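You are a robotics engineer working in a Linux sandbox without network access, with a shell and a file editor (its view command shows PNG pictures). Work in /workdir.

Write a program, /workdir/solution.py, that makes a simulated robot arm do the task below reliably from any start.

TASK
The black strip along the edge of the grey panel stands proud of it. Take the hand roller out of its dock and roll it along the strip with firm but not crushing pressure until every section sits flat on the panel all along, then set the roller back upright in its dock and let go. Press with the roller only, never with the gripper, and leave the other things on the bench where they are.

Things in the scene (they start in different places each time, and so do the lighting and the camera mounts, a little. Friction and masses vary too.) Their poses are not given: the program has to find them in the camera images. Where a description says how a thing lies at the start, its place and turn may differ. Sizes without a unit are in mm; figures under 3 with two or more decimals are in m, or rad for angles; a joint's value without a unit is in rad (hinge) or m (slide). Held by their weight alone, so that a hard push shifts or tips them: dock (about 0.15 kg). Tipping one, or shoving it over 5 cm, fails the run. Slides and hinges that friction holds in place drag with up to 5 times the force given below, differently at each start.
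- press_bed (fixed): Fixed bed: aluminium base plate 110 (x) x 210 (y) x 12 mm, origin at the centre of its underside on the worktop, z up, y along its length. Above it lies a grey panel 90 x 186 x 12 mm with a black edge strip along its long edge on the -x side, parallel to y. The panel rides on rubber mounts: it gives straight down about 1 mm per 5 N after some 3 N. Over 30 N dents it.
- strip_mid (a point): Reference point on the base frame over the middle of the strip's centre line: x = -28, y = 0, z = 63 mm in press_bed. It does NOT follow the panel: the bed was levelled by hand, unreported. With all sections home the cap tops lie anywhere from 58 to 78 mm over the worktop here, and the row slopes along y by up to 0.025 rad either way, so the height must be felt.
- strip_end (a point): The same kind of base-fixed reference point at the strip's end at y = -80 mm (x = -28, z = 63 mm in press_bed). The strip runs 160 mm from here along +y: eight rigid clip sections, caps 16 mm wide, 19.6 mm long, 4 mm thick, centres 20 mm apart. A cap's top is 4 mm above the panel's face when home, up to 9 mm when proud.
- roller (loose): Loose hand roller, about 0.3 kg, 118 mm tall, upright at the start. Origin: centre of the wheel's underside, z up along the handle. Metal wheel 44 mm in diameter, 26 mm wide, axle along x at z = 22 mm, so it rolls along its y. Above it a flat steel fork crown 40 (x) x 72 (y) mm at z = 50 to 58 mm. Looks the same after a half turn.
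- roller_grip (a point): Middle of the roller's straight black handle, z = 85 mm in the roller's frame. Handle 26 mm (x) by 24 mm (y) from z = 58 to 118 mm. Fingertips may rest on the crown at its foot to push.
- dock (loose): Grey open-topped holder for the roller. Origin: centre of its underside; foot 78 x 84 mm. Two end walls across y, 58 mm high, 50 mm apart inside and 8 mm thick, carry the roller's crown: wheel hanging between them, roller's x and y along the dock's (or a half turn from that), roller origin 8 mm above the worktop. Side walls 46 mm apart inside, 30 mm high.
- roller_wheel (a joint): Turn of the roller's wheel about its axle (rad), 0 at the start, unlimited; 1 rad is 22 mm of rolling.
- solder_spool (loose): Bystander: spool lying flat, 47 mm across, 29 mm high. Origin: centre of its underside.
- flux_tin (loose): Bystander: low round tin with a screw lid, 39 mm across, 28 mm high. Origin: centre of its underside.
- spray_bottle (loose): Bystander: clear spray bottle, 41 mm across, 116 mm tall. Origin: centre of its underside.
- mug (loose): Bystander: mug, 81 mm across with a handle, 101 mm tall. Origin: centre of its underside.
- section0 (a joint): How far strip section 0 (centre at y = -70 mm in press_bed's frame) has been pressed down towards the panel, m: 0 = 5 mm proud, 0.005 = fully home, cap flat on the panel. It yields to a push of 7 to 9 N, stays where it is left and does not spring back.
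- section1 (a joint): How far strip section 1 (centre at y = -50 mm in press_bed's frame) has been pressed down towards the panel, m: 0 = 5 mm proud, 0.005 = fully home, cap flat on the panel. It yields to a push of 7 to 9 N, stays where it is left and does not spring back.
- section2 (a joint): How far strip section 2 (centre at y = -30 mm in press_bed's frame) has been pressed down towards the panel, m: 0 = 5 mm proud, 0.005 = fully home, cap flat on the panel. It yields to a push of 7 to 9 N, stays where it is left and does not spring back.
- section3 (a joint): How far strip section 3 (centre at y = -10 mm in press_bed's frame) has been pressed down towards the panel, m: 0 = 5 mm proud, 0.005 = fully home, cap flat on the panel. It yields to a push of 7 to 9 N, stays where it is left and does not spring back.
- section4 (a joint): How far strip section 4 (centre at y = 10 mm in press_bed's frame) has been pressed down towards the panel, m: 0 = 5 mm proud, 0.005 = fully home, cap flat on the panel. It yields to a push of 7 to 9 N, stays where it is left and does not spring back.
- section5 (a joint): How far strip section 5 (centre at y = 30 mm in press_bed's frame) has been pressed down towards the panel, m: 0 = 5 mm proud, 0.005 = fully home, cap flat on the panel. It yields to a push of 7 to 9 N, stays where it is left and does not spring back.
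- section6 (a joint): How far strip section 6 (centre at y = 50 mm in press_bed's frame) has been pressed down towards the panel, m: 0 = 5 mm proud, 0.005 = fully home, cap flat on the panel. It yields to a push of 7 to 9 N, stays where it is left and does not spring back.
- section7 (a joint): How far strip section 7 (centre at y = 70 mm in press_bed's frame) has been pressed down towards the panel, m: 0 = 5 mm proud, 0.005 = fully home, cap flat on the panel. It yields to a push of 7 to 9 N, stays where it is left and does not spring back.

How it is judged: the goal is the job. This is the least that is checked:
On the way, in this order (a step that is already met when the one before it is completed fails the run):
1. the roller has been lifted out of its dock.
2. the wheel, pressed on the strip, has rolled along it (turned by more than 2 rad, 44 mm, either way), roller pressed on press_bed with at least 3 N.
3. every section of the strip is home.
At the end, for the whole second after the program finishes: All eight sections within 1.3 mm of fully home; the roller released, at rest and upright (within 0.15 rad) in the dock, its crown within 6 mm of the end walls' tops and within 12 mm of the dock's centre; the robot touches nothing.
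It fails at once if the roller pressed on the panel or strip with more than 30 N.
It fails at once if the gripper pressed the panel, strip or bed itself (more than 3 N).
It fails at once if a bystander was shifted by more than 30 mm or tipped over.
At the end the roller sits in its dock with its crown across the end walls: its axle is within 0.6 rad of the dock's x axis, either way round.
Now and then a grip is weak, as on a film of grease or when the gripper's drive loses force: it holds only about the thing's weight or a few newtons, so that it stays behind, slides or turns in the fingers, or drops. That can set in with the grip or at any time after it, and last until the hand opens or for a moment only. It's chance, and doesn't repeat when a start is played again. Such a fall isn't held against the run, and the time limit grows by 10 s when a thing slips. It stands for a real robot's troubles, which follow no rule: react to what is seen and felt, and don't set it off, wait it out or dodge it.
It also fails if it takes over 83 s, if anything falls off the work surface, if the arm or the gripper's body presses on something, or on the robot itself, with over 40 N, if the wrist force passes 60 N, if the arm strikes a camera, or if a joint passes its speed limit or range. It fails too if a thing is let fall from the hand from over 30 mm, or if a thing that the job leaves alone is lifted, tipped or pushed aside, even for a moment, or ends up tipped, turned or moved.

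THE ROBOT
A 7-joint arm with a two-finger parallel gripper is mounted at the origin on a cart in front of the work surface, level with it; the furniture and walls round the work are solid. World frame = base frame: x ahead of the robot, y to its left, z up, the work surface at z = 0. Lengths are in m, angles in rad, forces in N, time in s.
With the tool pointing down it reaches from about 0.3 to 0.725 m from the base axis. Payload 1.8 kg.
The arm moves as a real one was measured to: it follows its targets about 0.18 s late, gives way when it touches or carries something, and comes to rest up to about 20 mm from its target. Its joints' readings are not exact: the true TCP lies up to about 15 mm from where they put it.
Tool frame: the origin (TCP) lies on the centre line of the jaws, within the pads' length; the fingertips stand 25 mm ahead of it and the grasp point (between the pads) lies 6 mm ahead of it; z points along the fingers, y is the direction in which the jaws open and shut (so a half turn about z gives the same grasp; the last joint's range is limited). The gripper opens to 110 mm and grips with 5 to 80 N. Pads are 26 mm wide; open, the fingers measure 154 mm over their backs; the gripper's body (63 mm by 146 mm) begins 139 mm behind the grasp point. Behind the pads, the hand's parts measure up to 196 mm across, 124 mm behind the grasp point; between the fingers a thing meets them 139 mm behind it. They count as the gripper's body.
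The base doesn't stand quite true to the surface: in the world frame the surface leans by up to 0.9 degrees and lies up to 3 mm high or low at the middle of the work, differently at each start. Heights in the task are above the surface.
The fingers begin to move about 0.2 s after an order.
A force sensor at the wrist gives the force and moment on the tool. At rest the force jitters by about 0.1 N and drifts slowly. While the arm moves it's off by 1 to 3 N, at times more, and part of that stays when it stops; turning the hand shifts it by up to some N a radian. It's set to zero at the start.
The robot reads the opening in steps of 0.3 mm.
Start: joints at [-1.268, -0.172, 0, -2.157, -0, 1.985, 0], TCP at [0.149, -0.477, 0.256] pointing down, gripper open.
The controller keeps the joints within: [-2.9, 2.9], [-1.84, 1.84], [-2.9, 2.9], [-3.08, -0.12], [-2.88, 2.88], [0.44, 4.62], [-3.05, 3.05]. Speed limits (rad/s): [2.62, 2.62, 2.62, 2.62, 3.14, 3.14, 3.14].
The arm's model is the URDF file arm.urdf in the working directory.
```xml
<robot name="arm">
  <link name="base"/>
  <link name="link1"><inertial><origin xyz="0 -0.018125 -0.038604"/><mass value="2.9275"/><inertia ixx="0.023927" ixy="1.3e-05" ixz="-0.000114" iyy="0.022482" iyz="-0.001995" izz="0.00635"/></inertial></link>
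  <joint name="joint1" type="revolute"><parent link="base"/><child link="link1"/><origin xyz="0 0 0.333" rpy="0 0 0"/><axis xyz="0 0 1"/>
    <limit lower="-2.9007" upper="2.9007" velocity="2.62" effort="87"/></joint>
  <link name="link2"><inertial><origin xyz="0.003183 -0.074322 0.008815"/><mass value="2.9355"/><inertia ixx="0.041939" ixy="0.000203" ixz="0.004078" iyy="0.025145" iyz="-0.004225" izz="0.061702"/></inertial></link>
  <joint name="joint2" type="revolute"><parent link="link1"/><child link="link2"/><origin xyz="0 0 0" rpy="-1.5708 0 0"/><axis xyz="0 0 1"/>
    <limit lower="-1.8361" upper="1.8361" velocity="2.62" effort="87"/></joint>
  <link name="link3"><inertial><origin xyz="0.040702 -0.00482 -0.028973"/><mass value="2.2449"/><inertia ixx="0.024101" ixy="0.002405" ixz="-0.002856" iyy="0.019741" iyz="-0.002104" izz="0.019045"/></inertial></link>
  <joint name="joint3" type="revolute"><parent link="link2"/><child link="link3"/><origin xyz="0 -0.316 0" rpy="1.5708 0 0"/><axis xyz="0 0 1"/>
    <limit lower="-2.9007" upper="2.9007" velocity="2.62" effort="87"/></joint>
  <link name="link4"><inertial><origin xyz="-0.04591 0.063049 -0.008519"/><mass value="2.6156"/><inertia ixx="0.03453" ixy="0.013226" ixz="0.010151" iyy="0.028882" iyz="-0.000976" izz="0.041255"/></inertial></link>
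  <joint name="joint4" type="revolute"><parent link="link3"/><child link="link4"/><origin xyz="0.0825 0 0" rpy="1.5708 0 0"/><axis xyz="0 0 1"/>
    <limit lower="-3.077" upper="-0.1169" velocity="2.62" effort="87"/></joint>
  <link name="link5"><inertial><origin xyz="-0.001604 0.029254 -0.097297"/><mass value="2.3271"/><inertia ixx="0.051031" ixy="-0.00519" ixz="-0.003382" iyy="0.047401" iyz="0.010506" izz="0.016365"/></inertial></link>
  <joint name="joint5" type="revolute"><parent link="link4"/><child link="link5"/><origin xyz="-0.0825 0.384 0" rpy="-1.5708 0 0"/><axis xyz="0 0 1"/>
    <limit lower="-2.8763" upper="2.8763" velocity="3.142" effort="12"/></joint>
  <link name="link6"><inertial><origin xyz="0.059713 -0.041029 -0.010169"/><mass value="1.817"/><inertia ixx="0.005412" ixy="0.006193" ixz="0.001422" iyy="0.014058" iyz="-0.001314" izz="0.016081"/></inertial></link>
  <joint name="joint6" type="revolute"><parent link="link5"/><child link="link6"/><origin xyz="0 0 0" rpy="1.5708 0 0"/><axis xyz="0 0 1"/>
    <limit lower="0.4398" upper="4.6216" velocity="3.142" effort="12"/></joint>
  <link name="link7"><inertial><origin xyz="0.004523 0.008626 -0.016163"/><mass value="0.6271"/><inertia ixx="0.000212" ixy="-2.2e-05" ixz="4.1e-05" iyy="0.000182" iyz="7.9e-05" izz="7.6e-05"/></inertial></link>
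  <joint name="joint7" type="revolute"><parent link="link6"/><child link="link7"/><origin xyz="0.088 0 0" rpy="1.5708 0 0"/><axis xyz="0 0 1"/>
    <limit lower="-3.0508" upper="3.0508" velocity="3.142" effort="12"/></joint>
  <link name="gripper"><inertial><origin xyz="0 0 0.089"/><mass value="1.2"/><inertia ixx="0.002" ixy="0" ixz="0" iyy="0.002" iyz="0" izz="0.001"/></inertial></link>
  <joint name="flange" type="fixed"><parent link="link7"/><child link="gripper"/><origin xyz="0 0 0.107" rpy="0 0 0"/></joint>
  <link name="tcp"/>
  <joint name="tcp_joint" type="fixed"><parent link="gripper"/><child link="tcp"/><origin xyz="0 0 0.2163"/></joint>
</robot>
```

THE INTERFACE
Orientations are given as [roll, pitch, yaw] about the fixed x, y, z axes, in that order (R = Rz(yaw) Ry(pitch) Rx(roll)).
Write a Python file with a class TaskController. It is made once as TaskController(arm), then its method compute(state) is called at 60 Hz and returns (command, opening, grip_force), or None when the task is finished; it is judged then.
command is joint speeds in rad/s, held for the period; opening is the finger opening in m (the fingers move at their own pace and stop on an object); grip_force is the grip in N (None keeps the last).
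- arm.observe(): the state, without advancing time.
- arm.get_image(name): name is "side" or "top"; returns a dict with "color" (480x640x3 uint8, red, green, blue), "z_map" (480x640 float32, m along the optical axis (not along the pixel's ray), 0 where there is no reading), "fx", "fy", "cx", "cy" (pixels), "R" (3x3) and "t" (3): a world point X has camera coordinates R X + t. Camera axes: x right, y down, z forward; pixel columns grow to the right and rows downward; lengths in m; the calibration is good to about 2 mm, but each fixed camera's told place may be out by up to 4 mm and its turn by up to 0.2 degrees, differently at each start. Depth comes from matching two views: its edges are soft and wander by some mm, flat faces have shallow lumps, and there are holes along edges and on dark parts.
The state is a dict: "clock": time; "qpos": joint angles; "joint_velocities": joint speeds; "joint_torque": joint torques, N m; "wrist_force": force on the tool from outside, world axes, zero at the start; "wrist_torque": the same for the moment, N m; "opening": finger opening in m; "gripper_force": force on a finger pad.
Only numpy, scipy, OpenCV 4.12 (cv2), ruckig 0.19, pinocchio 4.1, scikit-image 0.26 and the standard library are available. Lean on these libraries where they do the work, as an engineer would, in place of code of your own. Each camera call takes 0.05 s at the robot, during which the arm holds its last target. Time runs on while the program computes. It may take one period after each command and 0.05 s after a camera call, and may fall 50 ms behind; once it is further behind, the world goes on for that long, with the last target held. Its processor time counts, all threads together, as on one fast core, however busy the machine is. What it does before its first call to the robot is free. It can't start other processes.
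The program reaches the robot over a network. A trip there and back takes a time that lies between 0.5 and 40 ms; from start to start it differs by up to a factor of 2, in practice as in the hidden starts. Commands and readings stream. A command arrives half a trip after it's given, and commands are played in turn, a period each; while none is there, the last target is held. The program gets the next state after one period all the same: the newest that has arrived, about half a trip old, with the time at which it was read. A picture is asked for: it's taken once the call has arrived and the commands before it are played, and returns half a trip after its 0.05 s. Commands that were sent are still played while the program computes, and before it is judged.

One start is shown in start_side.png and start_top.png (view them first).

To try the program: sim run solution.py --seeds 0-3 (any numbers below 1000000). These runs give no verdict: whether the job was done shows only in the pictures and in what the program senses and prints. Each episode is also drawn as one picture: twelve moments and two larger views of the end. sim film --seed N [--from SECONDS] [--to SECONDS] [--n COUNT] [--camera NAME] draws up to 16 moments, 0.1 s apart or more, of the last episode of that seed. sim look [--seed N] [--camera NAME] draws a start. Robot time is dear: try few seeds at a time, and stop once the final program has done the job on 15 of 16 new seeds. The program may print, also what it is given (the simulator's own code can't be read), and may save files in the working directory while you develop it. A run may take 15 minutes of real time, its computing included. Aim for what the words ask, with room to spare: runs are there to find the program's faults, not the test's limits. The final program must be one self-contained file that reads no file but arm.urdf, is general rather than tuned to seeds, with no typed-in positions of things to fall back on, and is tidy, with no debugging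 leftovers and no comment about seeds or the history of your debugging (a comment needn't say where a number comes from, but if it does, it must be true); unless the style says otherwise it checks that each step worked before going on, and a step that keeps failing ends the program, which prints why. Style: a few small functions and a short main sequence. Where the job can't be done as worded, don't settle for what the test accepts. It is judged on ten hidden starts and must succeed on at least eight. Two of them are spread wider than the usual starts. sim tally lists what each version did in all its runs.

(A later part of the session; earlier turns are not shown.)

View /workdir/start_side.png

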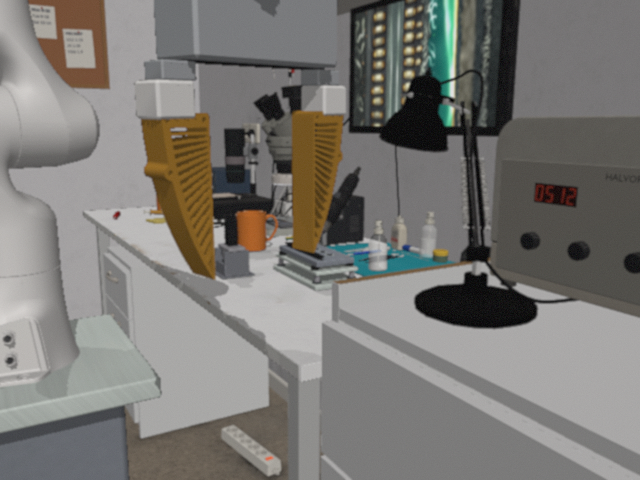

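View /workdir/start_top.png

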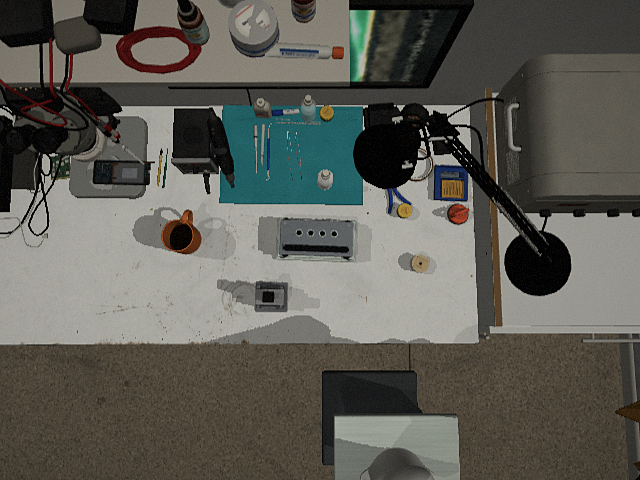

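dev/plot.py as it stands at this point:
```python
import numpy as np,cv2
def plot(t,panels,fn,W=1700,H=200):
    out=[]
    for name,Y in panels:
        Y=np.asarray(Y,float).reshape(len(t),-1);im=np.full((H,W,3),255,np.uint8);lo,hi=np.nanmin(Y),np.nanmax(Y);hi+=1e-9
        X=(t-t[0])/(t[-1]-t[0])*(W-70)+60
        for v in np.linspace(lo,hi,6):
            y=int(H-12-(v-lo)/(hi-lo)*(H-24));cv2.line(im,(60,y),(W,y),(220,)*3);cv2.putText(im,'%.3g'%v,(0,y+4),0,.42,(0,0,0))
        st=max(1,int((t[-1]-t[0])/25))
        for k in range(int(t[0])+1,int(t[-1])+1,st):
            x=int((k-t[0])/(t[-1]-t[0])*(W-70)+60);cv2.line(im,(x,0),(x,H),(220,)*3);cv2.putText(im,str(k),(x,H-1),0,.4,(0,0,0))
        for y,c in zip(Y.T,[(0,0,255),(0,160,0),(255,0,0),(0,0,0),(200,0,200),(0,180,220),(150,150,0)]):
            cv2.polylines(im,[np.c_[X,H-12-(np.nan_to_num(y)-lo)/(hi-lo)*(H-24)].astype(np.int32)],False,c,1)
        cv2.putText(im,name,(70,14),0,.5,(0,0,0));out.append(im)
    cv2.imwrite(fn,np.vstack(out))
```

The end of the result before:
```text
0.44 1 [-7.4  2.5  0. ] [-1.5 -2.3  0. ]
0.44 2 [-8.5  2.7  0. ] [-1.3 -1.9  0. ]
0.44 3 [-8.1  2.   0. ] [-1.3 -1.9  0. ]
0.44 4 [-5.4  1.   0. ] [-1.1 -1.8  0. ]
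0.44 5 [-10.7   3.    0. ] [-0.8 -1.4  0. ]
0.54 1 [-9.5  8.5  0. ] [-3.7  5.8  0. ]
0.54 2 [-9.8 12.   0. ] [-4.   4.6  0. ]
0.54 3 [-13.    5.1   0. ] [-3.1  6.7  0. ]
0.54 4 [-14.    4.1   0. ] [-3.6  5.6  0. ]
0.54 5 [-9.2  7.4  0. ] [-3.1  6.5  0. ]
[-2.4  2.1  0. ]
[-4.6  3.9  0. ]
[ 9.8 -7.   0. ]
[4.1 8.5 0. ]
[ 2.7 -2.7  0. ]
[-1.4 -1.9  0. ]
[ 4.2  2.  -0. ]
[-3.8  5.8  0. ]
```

```bash
cd /workdir; cp dev/perc2.py solution.py; cat >> solution.py <<'E'


class Robot:
    """Hand-down Cartesian servo. Its motions are generators of one command per period."""

    def __init__(self, arm):
        self.model = pin.buildModelFromUrdf("arm.urdf")
        self.data, self.tcp = self.model.createData(), self.model.getFrameId("tcp")
        self.arm, self.state = arm, arm.observe()
        self.q = self.state["qpos"].copy()
        start = self.pose()
        self.goal = np.r_[start.translation, np.arctan2(start.rotation[1, 0], start.rotation[0, 0])]
        self.past = deque([self.goal.copy()], maxlen=12)
        self.forces = deque([np.zeros(3)], maxlen=20)
        self.zero, self.integral, self.trim = np.zeros(3), np.zeros(6), np.zeros(6)
        self.opening, self.grip = 0.05, GRIP

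    def pose(self, q=None):
        pin.framesForwardKinematics(self.model, self.data, self.state["qpos"] if q is None else q)
        return self.data.oMf[self.tcp].copy()

    def position(self):
        return self.pose().translation

    def force(self, samples=4):
        return np.mean(list(self.forces)[-samples:], 0) - self.zero

    def look(self, camera, frames=3):
        return View([self.arm.get_image(camera) for _ in range(frames)])

    def error(self, goal, q=None):
        pose = self.pose(q)
        return np.r_[goal[:3] - pose.translation, pin.log3(axes(goal[3]) @ DOWN @ pose.rotation.T)]

    def step(self, soft=False):
        """One period. Feedback on the joint readings beats the arm's friction; `soft` leaves the height out of it."""
        self.past.append(self.goal.copy())
        self.forces.append(self.state["wrist_force"])
        error = self.error(self.past[0])
        held = np.array([1, 1, not soft, 1, 1, 1], bool)
        limit = np.repeat([0.04, 0.15], 3)
        self.integral[held] = np.clip(self.integral + 3.5 * DT * error, -limit, limit)[held]
        self.trim[held] += 0.3 * (self.integral + 1.0 * error - self.trim)[held]
        J = pin.computeFrameJacobian(self.model, self.data, self.q, self.tcp, pin.LOCAL_WORLD_ALIGNED)
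        J[:, 2] = 0
        speed = np.linalg.lstsq(J, self.error(self.goal, self.q) + self.trim, rcond=1e-3)[0] / DT
        speed /= max(1, abs(speed).max() / 1.8)
        self.q += speed * DT
        yield speed, self.opening, self.grip

    def wait(self, seconds, soft=False):
        for _ in range(round(seconds / DT)):
            yield from self.step(soft)

    def move(self, position, yaw, speed=0.3):
        plan = InputParameter(4)
        plan.current_position, plan.target_position = self.goal, [*position, yaw]
        plan.max_velocity, plan.max_acceleration, plan.max_jerk = [speed] * 3 + [1.2], [0.8] * 3 + [3], [5] * 3 + [20]
        plan.synchronization = Synchronization.Phase
        path = Trajectory(4)
        Ruckig(4).calculate(plan, path)
        for t in np.arange(DT, path.duration + DT, DT):
            self.goal = np.array(path.at_time(min(t, path.duration))[0])
            yield from self.step()

    def settle(self, tolerance=0.0015):
        yield from self.wait(0.3)
        for _ in range(90):
            if np.linalg.norm(self.error(self.goal)[:3]) < tolerance:
                return
            yield from self.step()

    def tare(self):
        yield from self.wait(0.3)
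        self.zero = np.mean(self.forces, 0)

    def bear(self, newtons, speed=0.03):
        """One period of pressing down with a given force."""
        self.goal[2] += DT * np.clip(0.004 * (self.force()[2] - newtons), -speed, 0.06)
        yield from self.step(soft=True)

    def touch(self, newtons, lowest, speed=0.02):
        """Lower the hand until it bears with a force; false if it reaches the lowest height first."""
        while self.force()[2] < newtons:
            if self.position()[2] < lowest or self.goal[2] < lowest - 0.04:
                return False
            self.goal[2] -= speed * DT
            yield from self.step(soft=True)
        return True

    def unload(self):
        """Hand the height back to position control without a jump in the command."""
        shift = self.goal[2] - self.position()[2]
        self.goal[2] -= shift
        self.trim[2] += shift
        self.integral[2] = self.trim[2]
        self.past = deque([self.goal.copy()], maxlen=self.past.maxlen)


def main(robot):
    top = robot.look("top", 4)
    plane, height = worktop(top)
    strip, strip_yaw = find_strip(top, plane, height)
    crown, yaw = find_roller(top, plane, height)
    yield from robot.move([*crown[:2], robot.goal[2]], yaw, 0.45)
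    yield from robot.move(crown + 0.135 * UP, yaw)
    yield from robot.settle()
    side = robot.look("side")
    cams, hand = handle_offset(side, crown, yaw), hand_offset(side, robot.pose())
    print('cams', cams, 'hand', hand)
    seat = crown + cams - hand + TIP * UP
    yield from robot.move(seat + 0.085 * UP, yaw)
    yield from robot.settle()
    yield from robot.move(seat + 0.022 * UP, yaw, 0.08)
    yield from robot.settle()
    yield from robot.tare()
    ok = yield from robot.touch(2.5, seat[2] - 0.025)
    print('touch', ok, robot.position() - seat)
    for opening in np.linspace(0.05, 0.018, 60):
        robot.opening = opening
        yield from robot.bear(2.0)
    robot.opening = 0
    for _ in range(30):
        yield from robot.bear(2.0)
    seat = robot.position()
    robot.unload()
    yield from robot.move(seat + 0.11 * UP, yaw, 0.15)
    yield from robot.wait(0.3)
    print('weight', robot.force(10))
    along = axes(strip_yaw)[:, 1]
    at = strip + cams - hand + (TIP + 0.058) * UP
    yield from robot.move([*(at - 0.07 * along)[:2], robot.goal[2]], strip_yaw)
    yield from robot.move(at - 0.07 * along + 0.025 * UP, strip_yaw)
    yield from robot.settle()
    hand2 = hand_offset(robot.look("side"), robot.pose())
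    print('hand2', hand2)
    at += hand - hand2
    yield from robot.move(at - 0.07 * along + 0.02 * UP, strip_yaw)
    yield from robot.tare()
    ok = yield from robot.touch(3, at[2] - 0.03)
    print('touch', ok, robot.position() - at)
    for _ in range(90):
        yield from robot.bear(PRESS)
    for a, b in ((-0.07, 0.074), (0.074, -0.074), (-0.074, 0.07)):
        for s in np.linspace(a, b, 360):
            robot.goal[:2] = (at + s * along)[:2]
            yield from robot.bear(PRESS)
        for _ in range(30):
            yield from robot.bear(PRESS)
    while robot.force()[2] > 3:
        yield from robot.bear(0)
    robot.unload()
    yield from robot.move([*robot.goal[:2], seat[2] + 0.11], strip_yaw, 0.15)
    yield from robot.move(seat + 0.11 * UP, yaw)
    yield from robot.move(seat + 0.065 * UP, yaw)
    yield from robot.settle()
    yield from robot.tare()
    ok = yield from robot.touch(5, seat[2] - 0.01, 0.03)
    print('touch', ok, robot.position() - seat)
    for _ in range(30):
        yield from robot.bear(3.5)
    robot.unload()
    robot.opening = 0.05
    yield from robot.wait(0.5)
    yield from robot.move(seat + 0.12 * UP, yaw, 0.15)
    yield from robot.wait(0.3)


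class TaskController:
    def __init__(self, arm):
        self.robot = Robot(arm)
        self.job = main(self.robot)

    def compute(self, state):
        self.robot.state = state
        try:
            return next(self.job, None)
        except Failure as reason:
            print("stopped:", reason)
            return None
E
cat > dev/tail.py <<'E'

import pickle as _pk
np.set_printoptions(precision=4,suppress=True)
_Base=TaskController
class TaskController(_Base):
    def __init__(s,arm):
        super().__init__(arm); s.log=[]; s.pics=[]
        g=s.robot.look
        def look(c,*a):
            v=g(c,*a); s.pics.append((s.robot.state['clock'],c,v.rgb.astype(np.uint8),v.depth.astype(np.float16),s.robot.state['qpos'])); return v
        s.robot.look=look
        i=arm.get_image('top'); s.tag='%d'%(abs(i['t'][0])*1e5%1000)
    def compute(s,st):
        out=super().compute(st); r=s.robot
        s.log.append(np.r_[st['clock'],r.goal,r.position(),r.error(r.past[0]),st['wrist_force'],st['wrist_torque'],st['opening'],st['gripper_force'],r.trim,r.zero])
        if out is None:
            print('tag',s.tag); np.save('/workdir/dev/log_%s.npy'%s.tag,np.array(s.log)); _pk.dump(s.pics[:30],open('/workdir/dev/pics_%s.pkl'%s.tag,'wb'))
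        return out
E
cat > dev/run.sh <<'E'
cd /workdir; cat solution.py dev/tail.py > dev/dbg.py; sim run dev/dbg.py --seeds $1
E
cat > dev/pl.py <<'E'
from plot import *
import sys
L=np.load('dev/log_%s.npy'%sys.argv[1])
if len(sys.argv)>2: L=L[(L[:,0]>float(sys.argv[2]))&(L[:,0]<float(sys.argv[3]))]
e=L[:,8:14]
plot(L[:,0],[('xy',L[:,5:7]),('z mm',np.clip(L[:,7]*1e3,0,200)),('err mm',np.clip(e[:,:2]*1e3,-8,8)),('rot mrad',np.clip(e[:,3:]*1e3,-30,30)),('F',L[:,14:17]),('M',L[:,17:20]),('op mm, gf',np.c_[L[:,20]*1e3,L[:,21]])],'dev/a.png')
E
bash dev/run.sh 7
```

```text
seed 7: ran (51.58 s, 0.68 s of it while the program computed)
  peaks (forces smoothed over 0.04 s; joint_speed as a share of its limit): {'wrist_N': 18.94, 'joint_speed': 0.58}
  printed:
    cams [-0.0038  0.0057  0.    ] hand [-0.0094  0.0103  0.    ]
    touch True [-0.0001 -0.0004  0.0022]
    weight [ 0.0246 -0.5038 -3.4458]
    hand2 [-0.0082  0.0069  0.    ]
    touch True [-0.0225 -0.0658  0.002 ]
    touch True [ 0.0006  0.0005 -0.    ]
    tag 366
seed 7 drawn, picture: /workdir/pics/film_13_7.png
1 run
```

```bash
cd /workdir; python dev/pl.py 366
```

View /workdir/dev/a.png

View /workdir/pics/film_13_7.png

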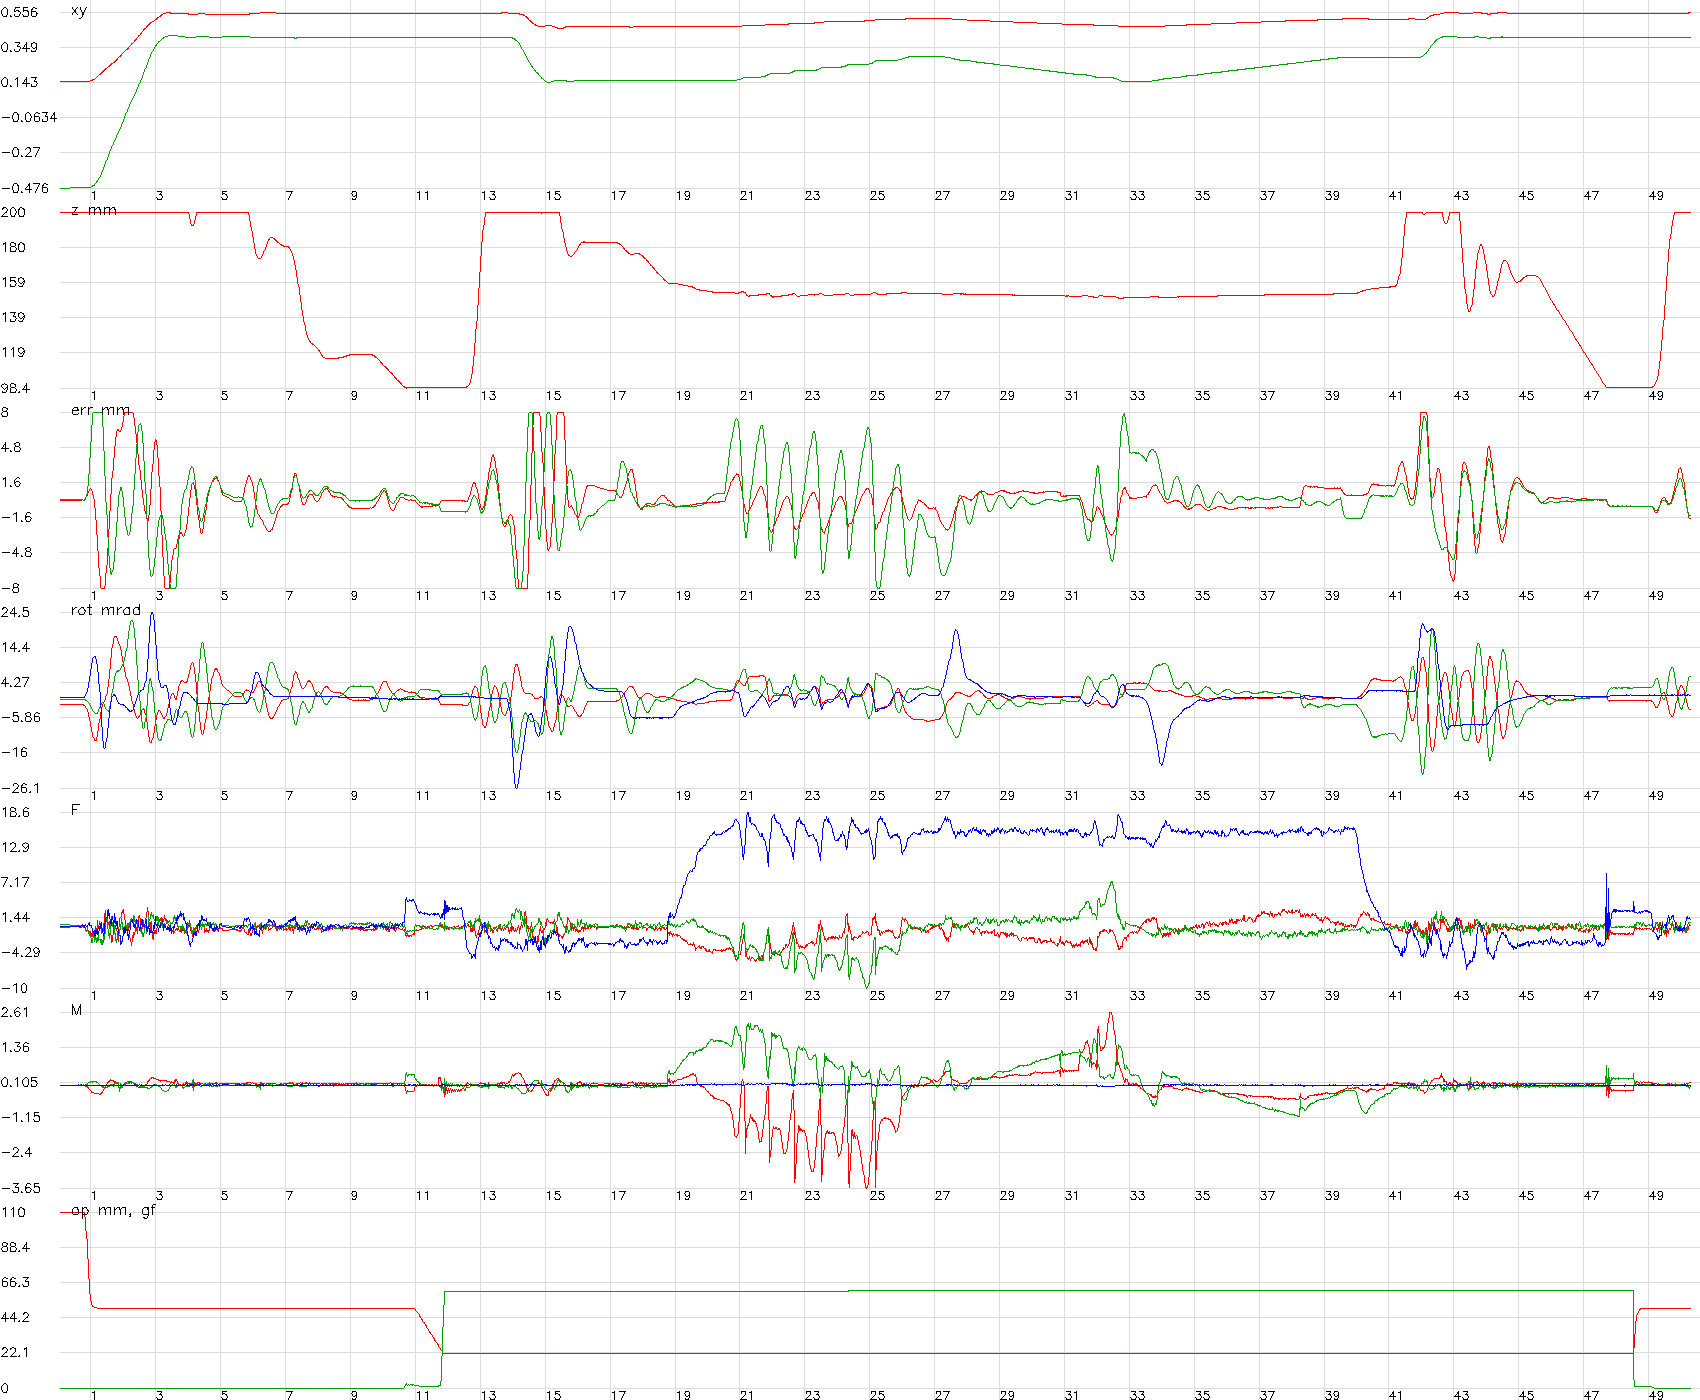

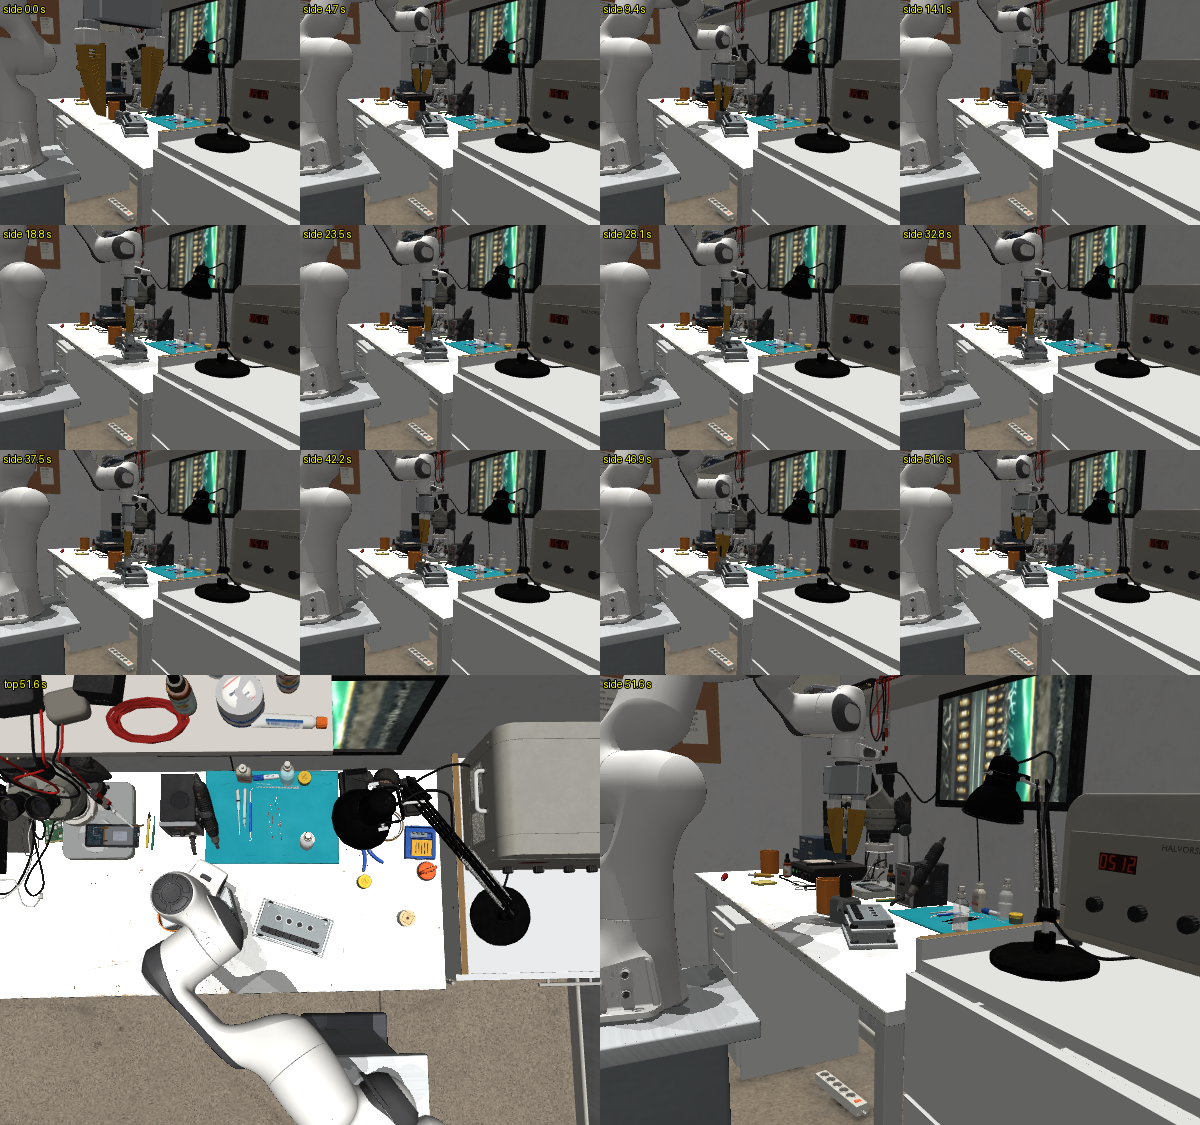

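```bash
cd /workdir; cat > dev/prof.py <<'E'
from plot import *
import sys
out=[]
for tag in sys.argv[1:]:
    L=np.load('dev/log_%s.npy'%tag)
    F=L[:,16]-L[:,30]; k=np.where(F>9)[0]; k=k[L[k,7]>.12]; L=L[k[0]-50:k[-1]];F=L[:,16]-L[:,30]
    yaw=L[len(L)//2,4];s=L[:,5:7]@[-np.sin(yaw),np.cos(yaw)];s=(s-(s.max()+s.min())/2)*1e3
    z=L[:,7]*1e3+np.maximum(F-3,0)/5; z-=np.median(z)
    im=np.full((330,900,3),255,np.uint8)
    for g in range(-3,8): cv2.line(im,(0,int(230-g*30)),(900,int(230-g*30)),(220,)*3);cv2.putText(im,str(g),(0,230-g*30),0,.4,(0,0,0))
    for g in range(-80,81,20): cv2.line(im,(450+g*5,0),(450+g*5,330),(220,)*3)
    col=cv2.applyColorMap(np.linspace(0,255,len(L)).astype(np.uint8)[None],cv2.COLORMAP_JET)[0]
    for a,b,c in zip(s,z,col): cv2.circle(im,(int(450+a*5),int(230-b*30)),1,tuple(map(int,c)),-1)
    cv2.putText(im,tag,(400,20),0,.6,(0,0,0));out.append(im)
if len(out)%2: out.append(out[0]*0)
cv2.imwrite('dev/b.png',np.vstack([np.hstack(out[i:i+2]) for i in range(0,len(out),2)]))
E
python dev/prof.py 366; python dev/pl.py 366 18 35
```

View /workdir/dev/b.png

View /workdir/dev/a.png

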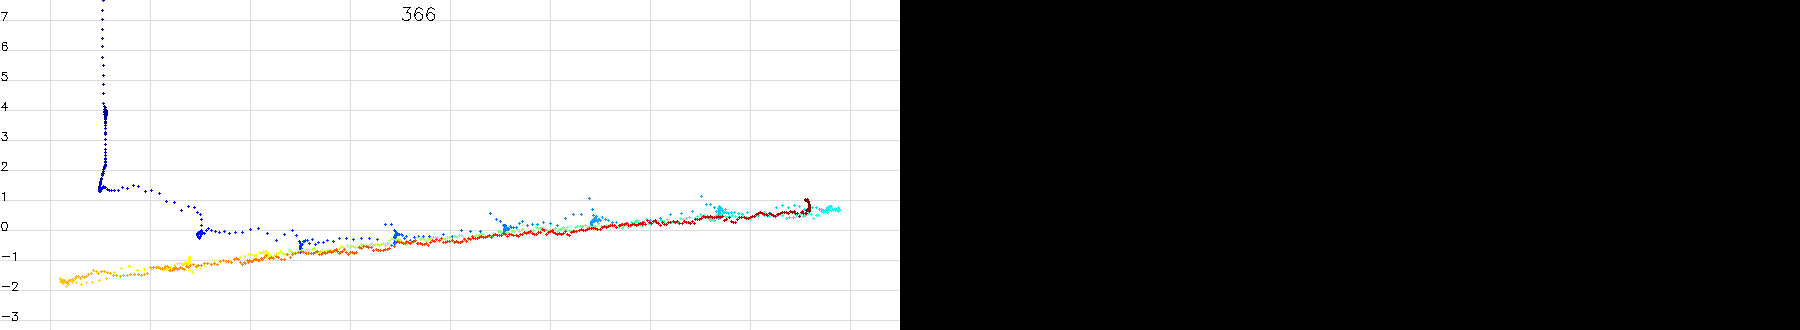

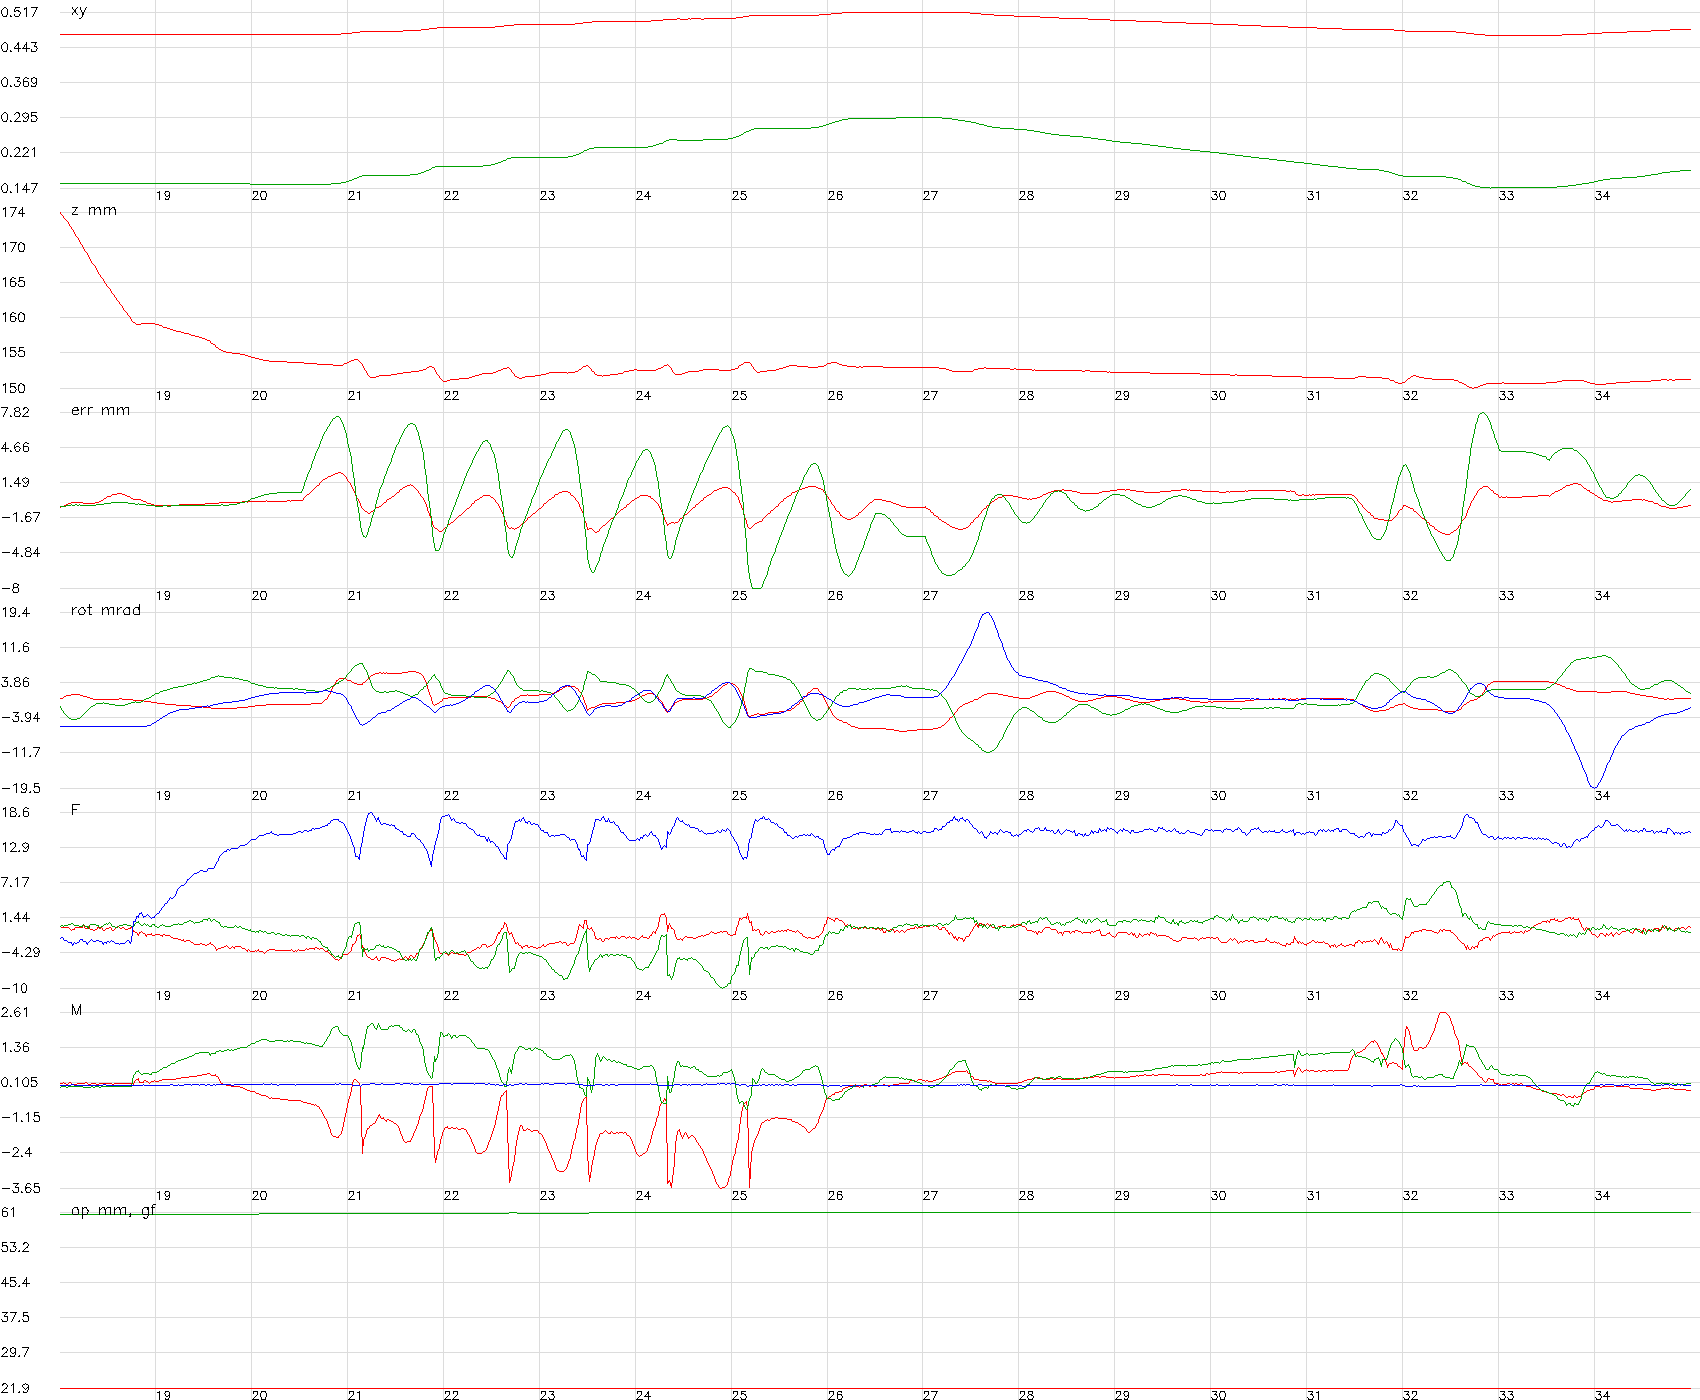

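```bash
cd /workdir; python - <<'E'
s=open('solution.py').read()
a=s.index("        limit = np.repeat([0.04, 0.15], 3)"); b=s.index("        J = pin.computeFrameJacobian")
s=s[:a]+'''        rate, limit = np.repeat([0.014, 0.07], 3), np.repeat([0.04, 0.15], 3)
        self.integral[held] = np.clip(self.integral + DT * np.clip(3.5 * error, -rate, rate), -limit, limit)[held]
        self.trim[held] += 0.5 * (self.integral + 0.35 * error - self.trim)[held]
'''+s[b:]
a=s.index("def main(robot)"); b=s.index("class TaskController")
s=s[:a]+'''def close(robot):
    """With the fingertips resting on the crown, close on the handle."""
    for opening in np.r_[np.arange(robot.opening, 0.018, -0.0005), np.zeros(30)]:
        robot.opening = opening
        yield from robot.bear(2.0)


def roll(robot, middle, along, end, newtons):
    """Roll to `end` along the strip; returns (place, unloaded height) samples."""
    profile = []
    start = (robot.goal[:3] - middle) @ along
    for s in np.r_[np.linspace(start, end, round(abs(end - start) / (0.028 * DT))), np.full(40, end)]:
        robot.goal[:2] = (middle + s * along)[:2]
        yield from robot.bear(newtons)
        p = robot.position()
        profile.append(((p - middle) @ along, p[2] + (robot.force()[2] - 3) / 5000))
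    return np.array(profile)


def main(robot):
    top = robot.look("top", 4)
    plane, height = worktop(top)
    strip, strip_yaw = find_strip(top, plane, height)
    crown, yaw = find_roller(top, plane, height)
    yield from robot.move([*crown[:2], robot.goal[2]], yaw, 0.45)
    yield from robot.move(crown + 0.135 * UP, yaw)
    yield from robot.settle()
    side = robot.look("side")
    cams, hand = handle_offset(side, crown, yaw), hand_offset(side, robot.pose())
    print('cams', cams, 'hand', hand)
    seat = crown + cams - hand + TIP * UP
    yield from robot.move(seat + 0.09 * UP, yaw)
    yield from robot.settle()
    yield from robot.move(seat + 0.022 * UP, yaw, 0.08)
    yield from robot.settle()
    yield from robot.tare()
    ok = yield from robot.touch(2.5, seat[2] - 0.025)
    print('touch', ok, robot.position() - seat)
    yield from close(robot)
    seat = robot.position()
    robot.unload()
    yield from robot.move(seat + 0.025 * UP, yaw, 0.1)
    yield from robot.wait(0.5)
    print('weight', robot.force(10), robot.position() - seat)
    robot.look("side", 2)
    yield from robot.move(seat + 0.12 * UP, yaw, 0.15)
    along = axes(strip_yaw)[:, 1]
    at = strip + cams - hand + (TIP + 0.058) * UP
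    yield from robot.move([*(at - 0.07 * along)[:2], robot.goal[2]], strip_yaw)
    yield from robot.move(at - 0.07 * along + 0.03 * UP, strip_yaw, 0.1)
    yield from robot.settle()
    hand2 = hand_offset(robot.look("side"), robot.pose())
    print('hand2', hand2)
    at += hand - hand2
    yield from robot.move(at - 0.07 * along + 0.02 * UP, strip_yaw)
    yield from robot.tare()
    ok = yield from robot.touch(3, at[2] - 0.03)
    print('touch', ok, robot.position() - at)
    for _ in range(90):
        yield from robot.bear(PRESS)
    for b in (0.074, -0.074, 0.074):
        prof = yield from roll(robot, at, along, b, PRESS)
        fit = np.polyfit(*prof.T, 1)
        res = prof[:, 1] - np.polyval(fit, prof[:, 0])
        print('pass', fit - [0, at[2]], res.min().round(4), res.max().round(4), prof[:, 0].min().round(4), prof[:, 0].max().round(4))
    while robot.force()[2] > 3:
        yield from robot.bear(0)
    robot.unload()
    yield from robot.move(robot.goal[:3] + 0.025 * UP, strip_yaw, 0.1)
    yield from robot.wait(0.5)
    print('weight', robot.force(10))
    robot.look("side", 2)
    yield from robot.move([*robot.goal[:2], seat[2] + 0.12], strip_yaw, 0.15)
    yield from robot.move(seat + 0.12 * UP, yaw)
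    yield from robot.move(seat + 0.065 * UP, yaw, 0.1)
    yield from robot.settle()
    yield from robot.tare()
    ok = yield from robot.touch(5, seat[2] - 0.01, 0.03)
    print('touch', ok, robot.position() - seat)
    for _ in range(30):
        yield from robot.bear(3.5)
    robot.unload()
    robot.opening = 0.05
    yield from robot.wait(0.5)
    yield from robot.move(seat + 0.12 * UP, yaw, 0.15)
    yield from robot.move([0.3, -0.2 if seat[1] > 0.2 else 0.3, 0.26], yaw, 0.4)
    yield from robot.wait(0.3)
    c2, y2 = find_roller(robot.look("top"), *worktop(robot.look("top")))
    print('end', c2 - crown, y2 - yaw)


'''+s[b:]
open('solution.py','w').write(s)
E
bash dev/run.sh 0-3
```

```text
seed 0: ran (51.11 s, 0.71 s of it while the program computed)
  peaks (forces smoothed over 0.04 s; joint_speed as a share of its limit): {'wrist_N': 20.73, 'joint_speed': 0.58}
  printed:
    cams [-0.0023  0.0022  0.    ] hand [-0.0053  0.0051  0.    ]
    touch True [0.0002 0.0002 0.0052]
    weight [-0.0572 -0.1964 -3.2443] [-0.0024  0.0007  0.0213]
    hand2 [-0.0035  0.0072  0.    ]
    touch True [-0.0018 -0.0692  0.0027]
    pass [ 0.0096 -0.0015] -0.0011 0.0005 -0.0726 0.0872
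    pass [ 0.0125 -0.0021] -0.001 0.0006 -0.0753 0.0876
    pass [ 0.0169 -0.0019] -0.0002 0.0002 -0.0753 0.0754
    weight [ 0.2391  0.1462 -0.1317]
    touch True [ 0.0005 -0.     -0.0008]
    end [0.0002 0.0004 0.0001] 0.006135924818529981
    tag 843
seed 1: ran (54.62 s, 0.87 s of it while the program computed)
  peaks (forces smoothed over 0.04 s; joint_speed as a share of its limit): {'wrist_N': 24.4, 'joint_speed': 0.61}
  printed:
    cams [ 0.0073 -0.0055  0.    ] hand [-0.002   0.0006  0.    ]
    touch True [-0.0004 -0.0001  0.0041]
    weight [-0.0154 -0.0213 -2.6031] [-0.0001 -0.0001  0.0246]
    hand2 [-0.0018  0.0032  0.    ]
    touch True [ 0.0083 -0.0699  0.0068]
    pass [-0.0215  0.0016] -0.0031 0.0017 -0.0704 0.0913
    pass [-0.0152  0.0007] -0.0018 0.0025 -0.0798 0.0912
    pass [0.0034 0.0014] -0.0002 0.0002 -0.0762 0.0755
    weight [-0.0477  0.4255  0.1924]
    touch True [ 0.      0.     -0.0001]
    end [ 0.0007 -0.0005 -0.0002] 0.010837141849793896
    tag 196
seed 2: ran (53.89 s, 1.18 s of it while the program computed)
  peaks (forces smoothed over 0.04 s; joint_speed as a share of its limit): {'wrist_N': 21.38, 'joint_speed': 0.56}
  printed:
    cams [-0.0038  0.0053  0.    ] hand [-0.01    0.0057  0.    ]
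    touch True [0.0002 0.0001 0.0017]
    weight [ 0.2601  0.2167 -3.3435] [-0.001  -0.0001  0.0226]
    hand2 [-0.0055  0.0062  0.    ]
    touch True [ 0.0128 -0.0692  0.0012]
    pass [-0.0413 -0.0046] -0.0021 0.0019 -0.0705 0.0861
    pass [-0.0224 -0.0058] -0.002 0.0018 -0.0854 0.0858
    pass [-0.0122 -0.0055] -0.0036 0.0006 -0.0839 0.085
    weight [ 0.121   0.2015 -0.3699]
    touch True [0.0007 0.0004 0.0004]
    end [0.001  0.0021 0.0001] 0.018206811529196232
    tag 580
seed 3: ran (56.06 s, 0.64 s of it while the program computed)
  peaks (forces smoothed over 0.04 s; joint_speed as a share of its limit): {'wrist_N': 19.23, 'joint_speed': 0.58}
  printed:
    cams [0.0041 0.0089 0.    ] hand [-0.0009  0.0091  0.    ]
    touch True [-0.0001  0.0001  0.007 ]
    weight [ 0.5228  0.0235 -2.8565] [-0.0012 -0.0007  0.022 ]
    hand2 [-0.0014  0.0101  0.    ]
    touch True [-0.0094 -0.0695  0.0054]
    pass [-0.0051  0.0004] -0.0005 0.0003 -0.0719 0.0793
    pass [-0.0002  0.    ] -0.0004 0.0002 -0.0763 0.0792
    pass [0.0012 0.0002] -0.0002 0.0002 -0.0761 0.0756
    weight [ 0.1013  0.2511 -0.6084]
    touch True [0.0003 0.0003 0.0004]
    end [ 0.0006 -0.0001  0.0001] 0.009366358937945796
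    tag 721
seed 0 drawn, picture: /workdir/pics/film_17_0.png
seed 1 drawn, picture: /workdir/pics/film_17_1.png
seed 2 drawn, picture: /workdir/pics/film_17_2.png
seed 3 drawn, picture: /workdir/pics/film_17_3.png
4 run
```

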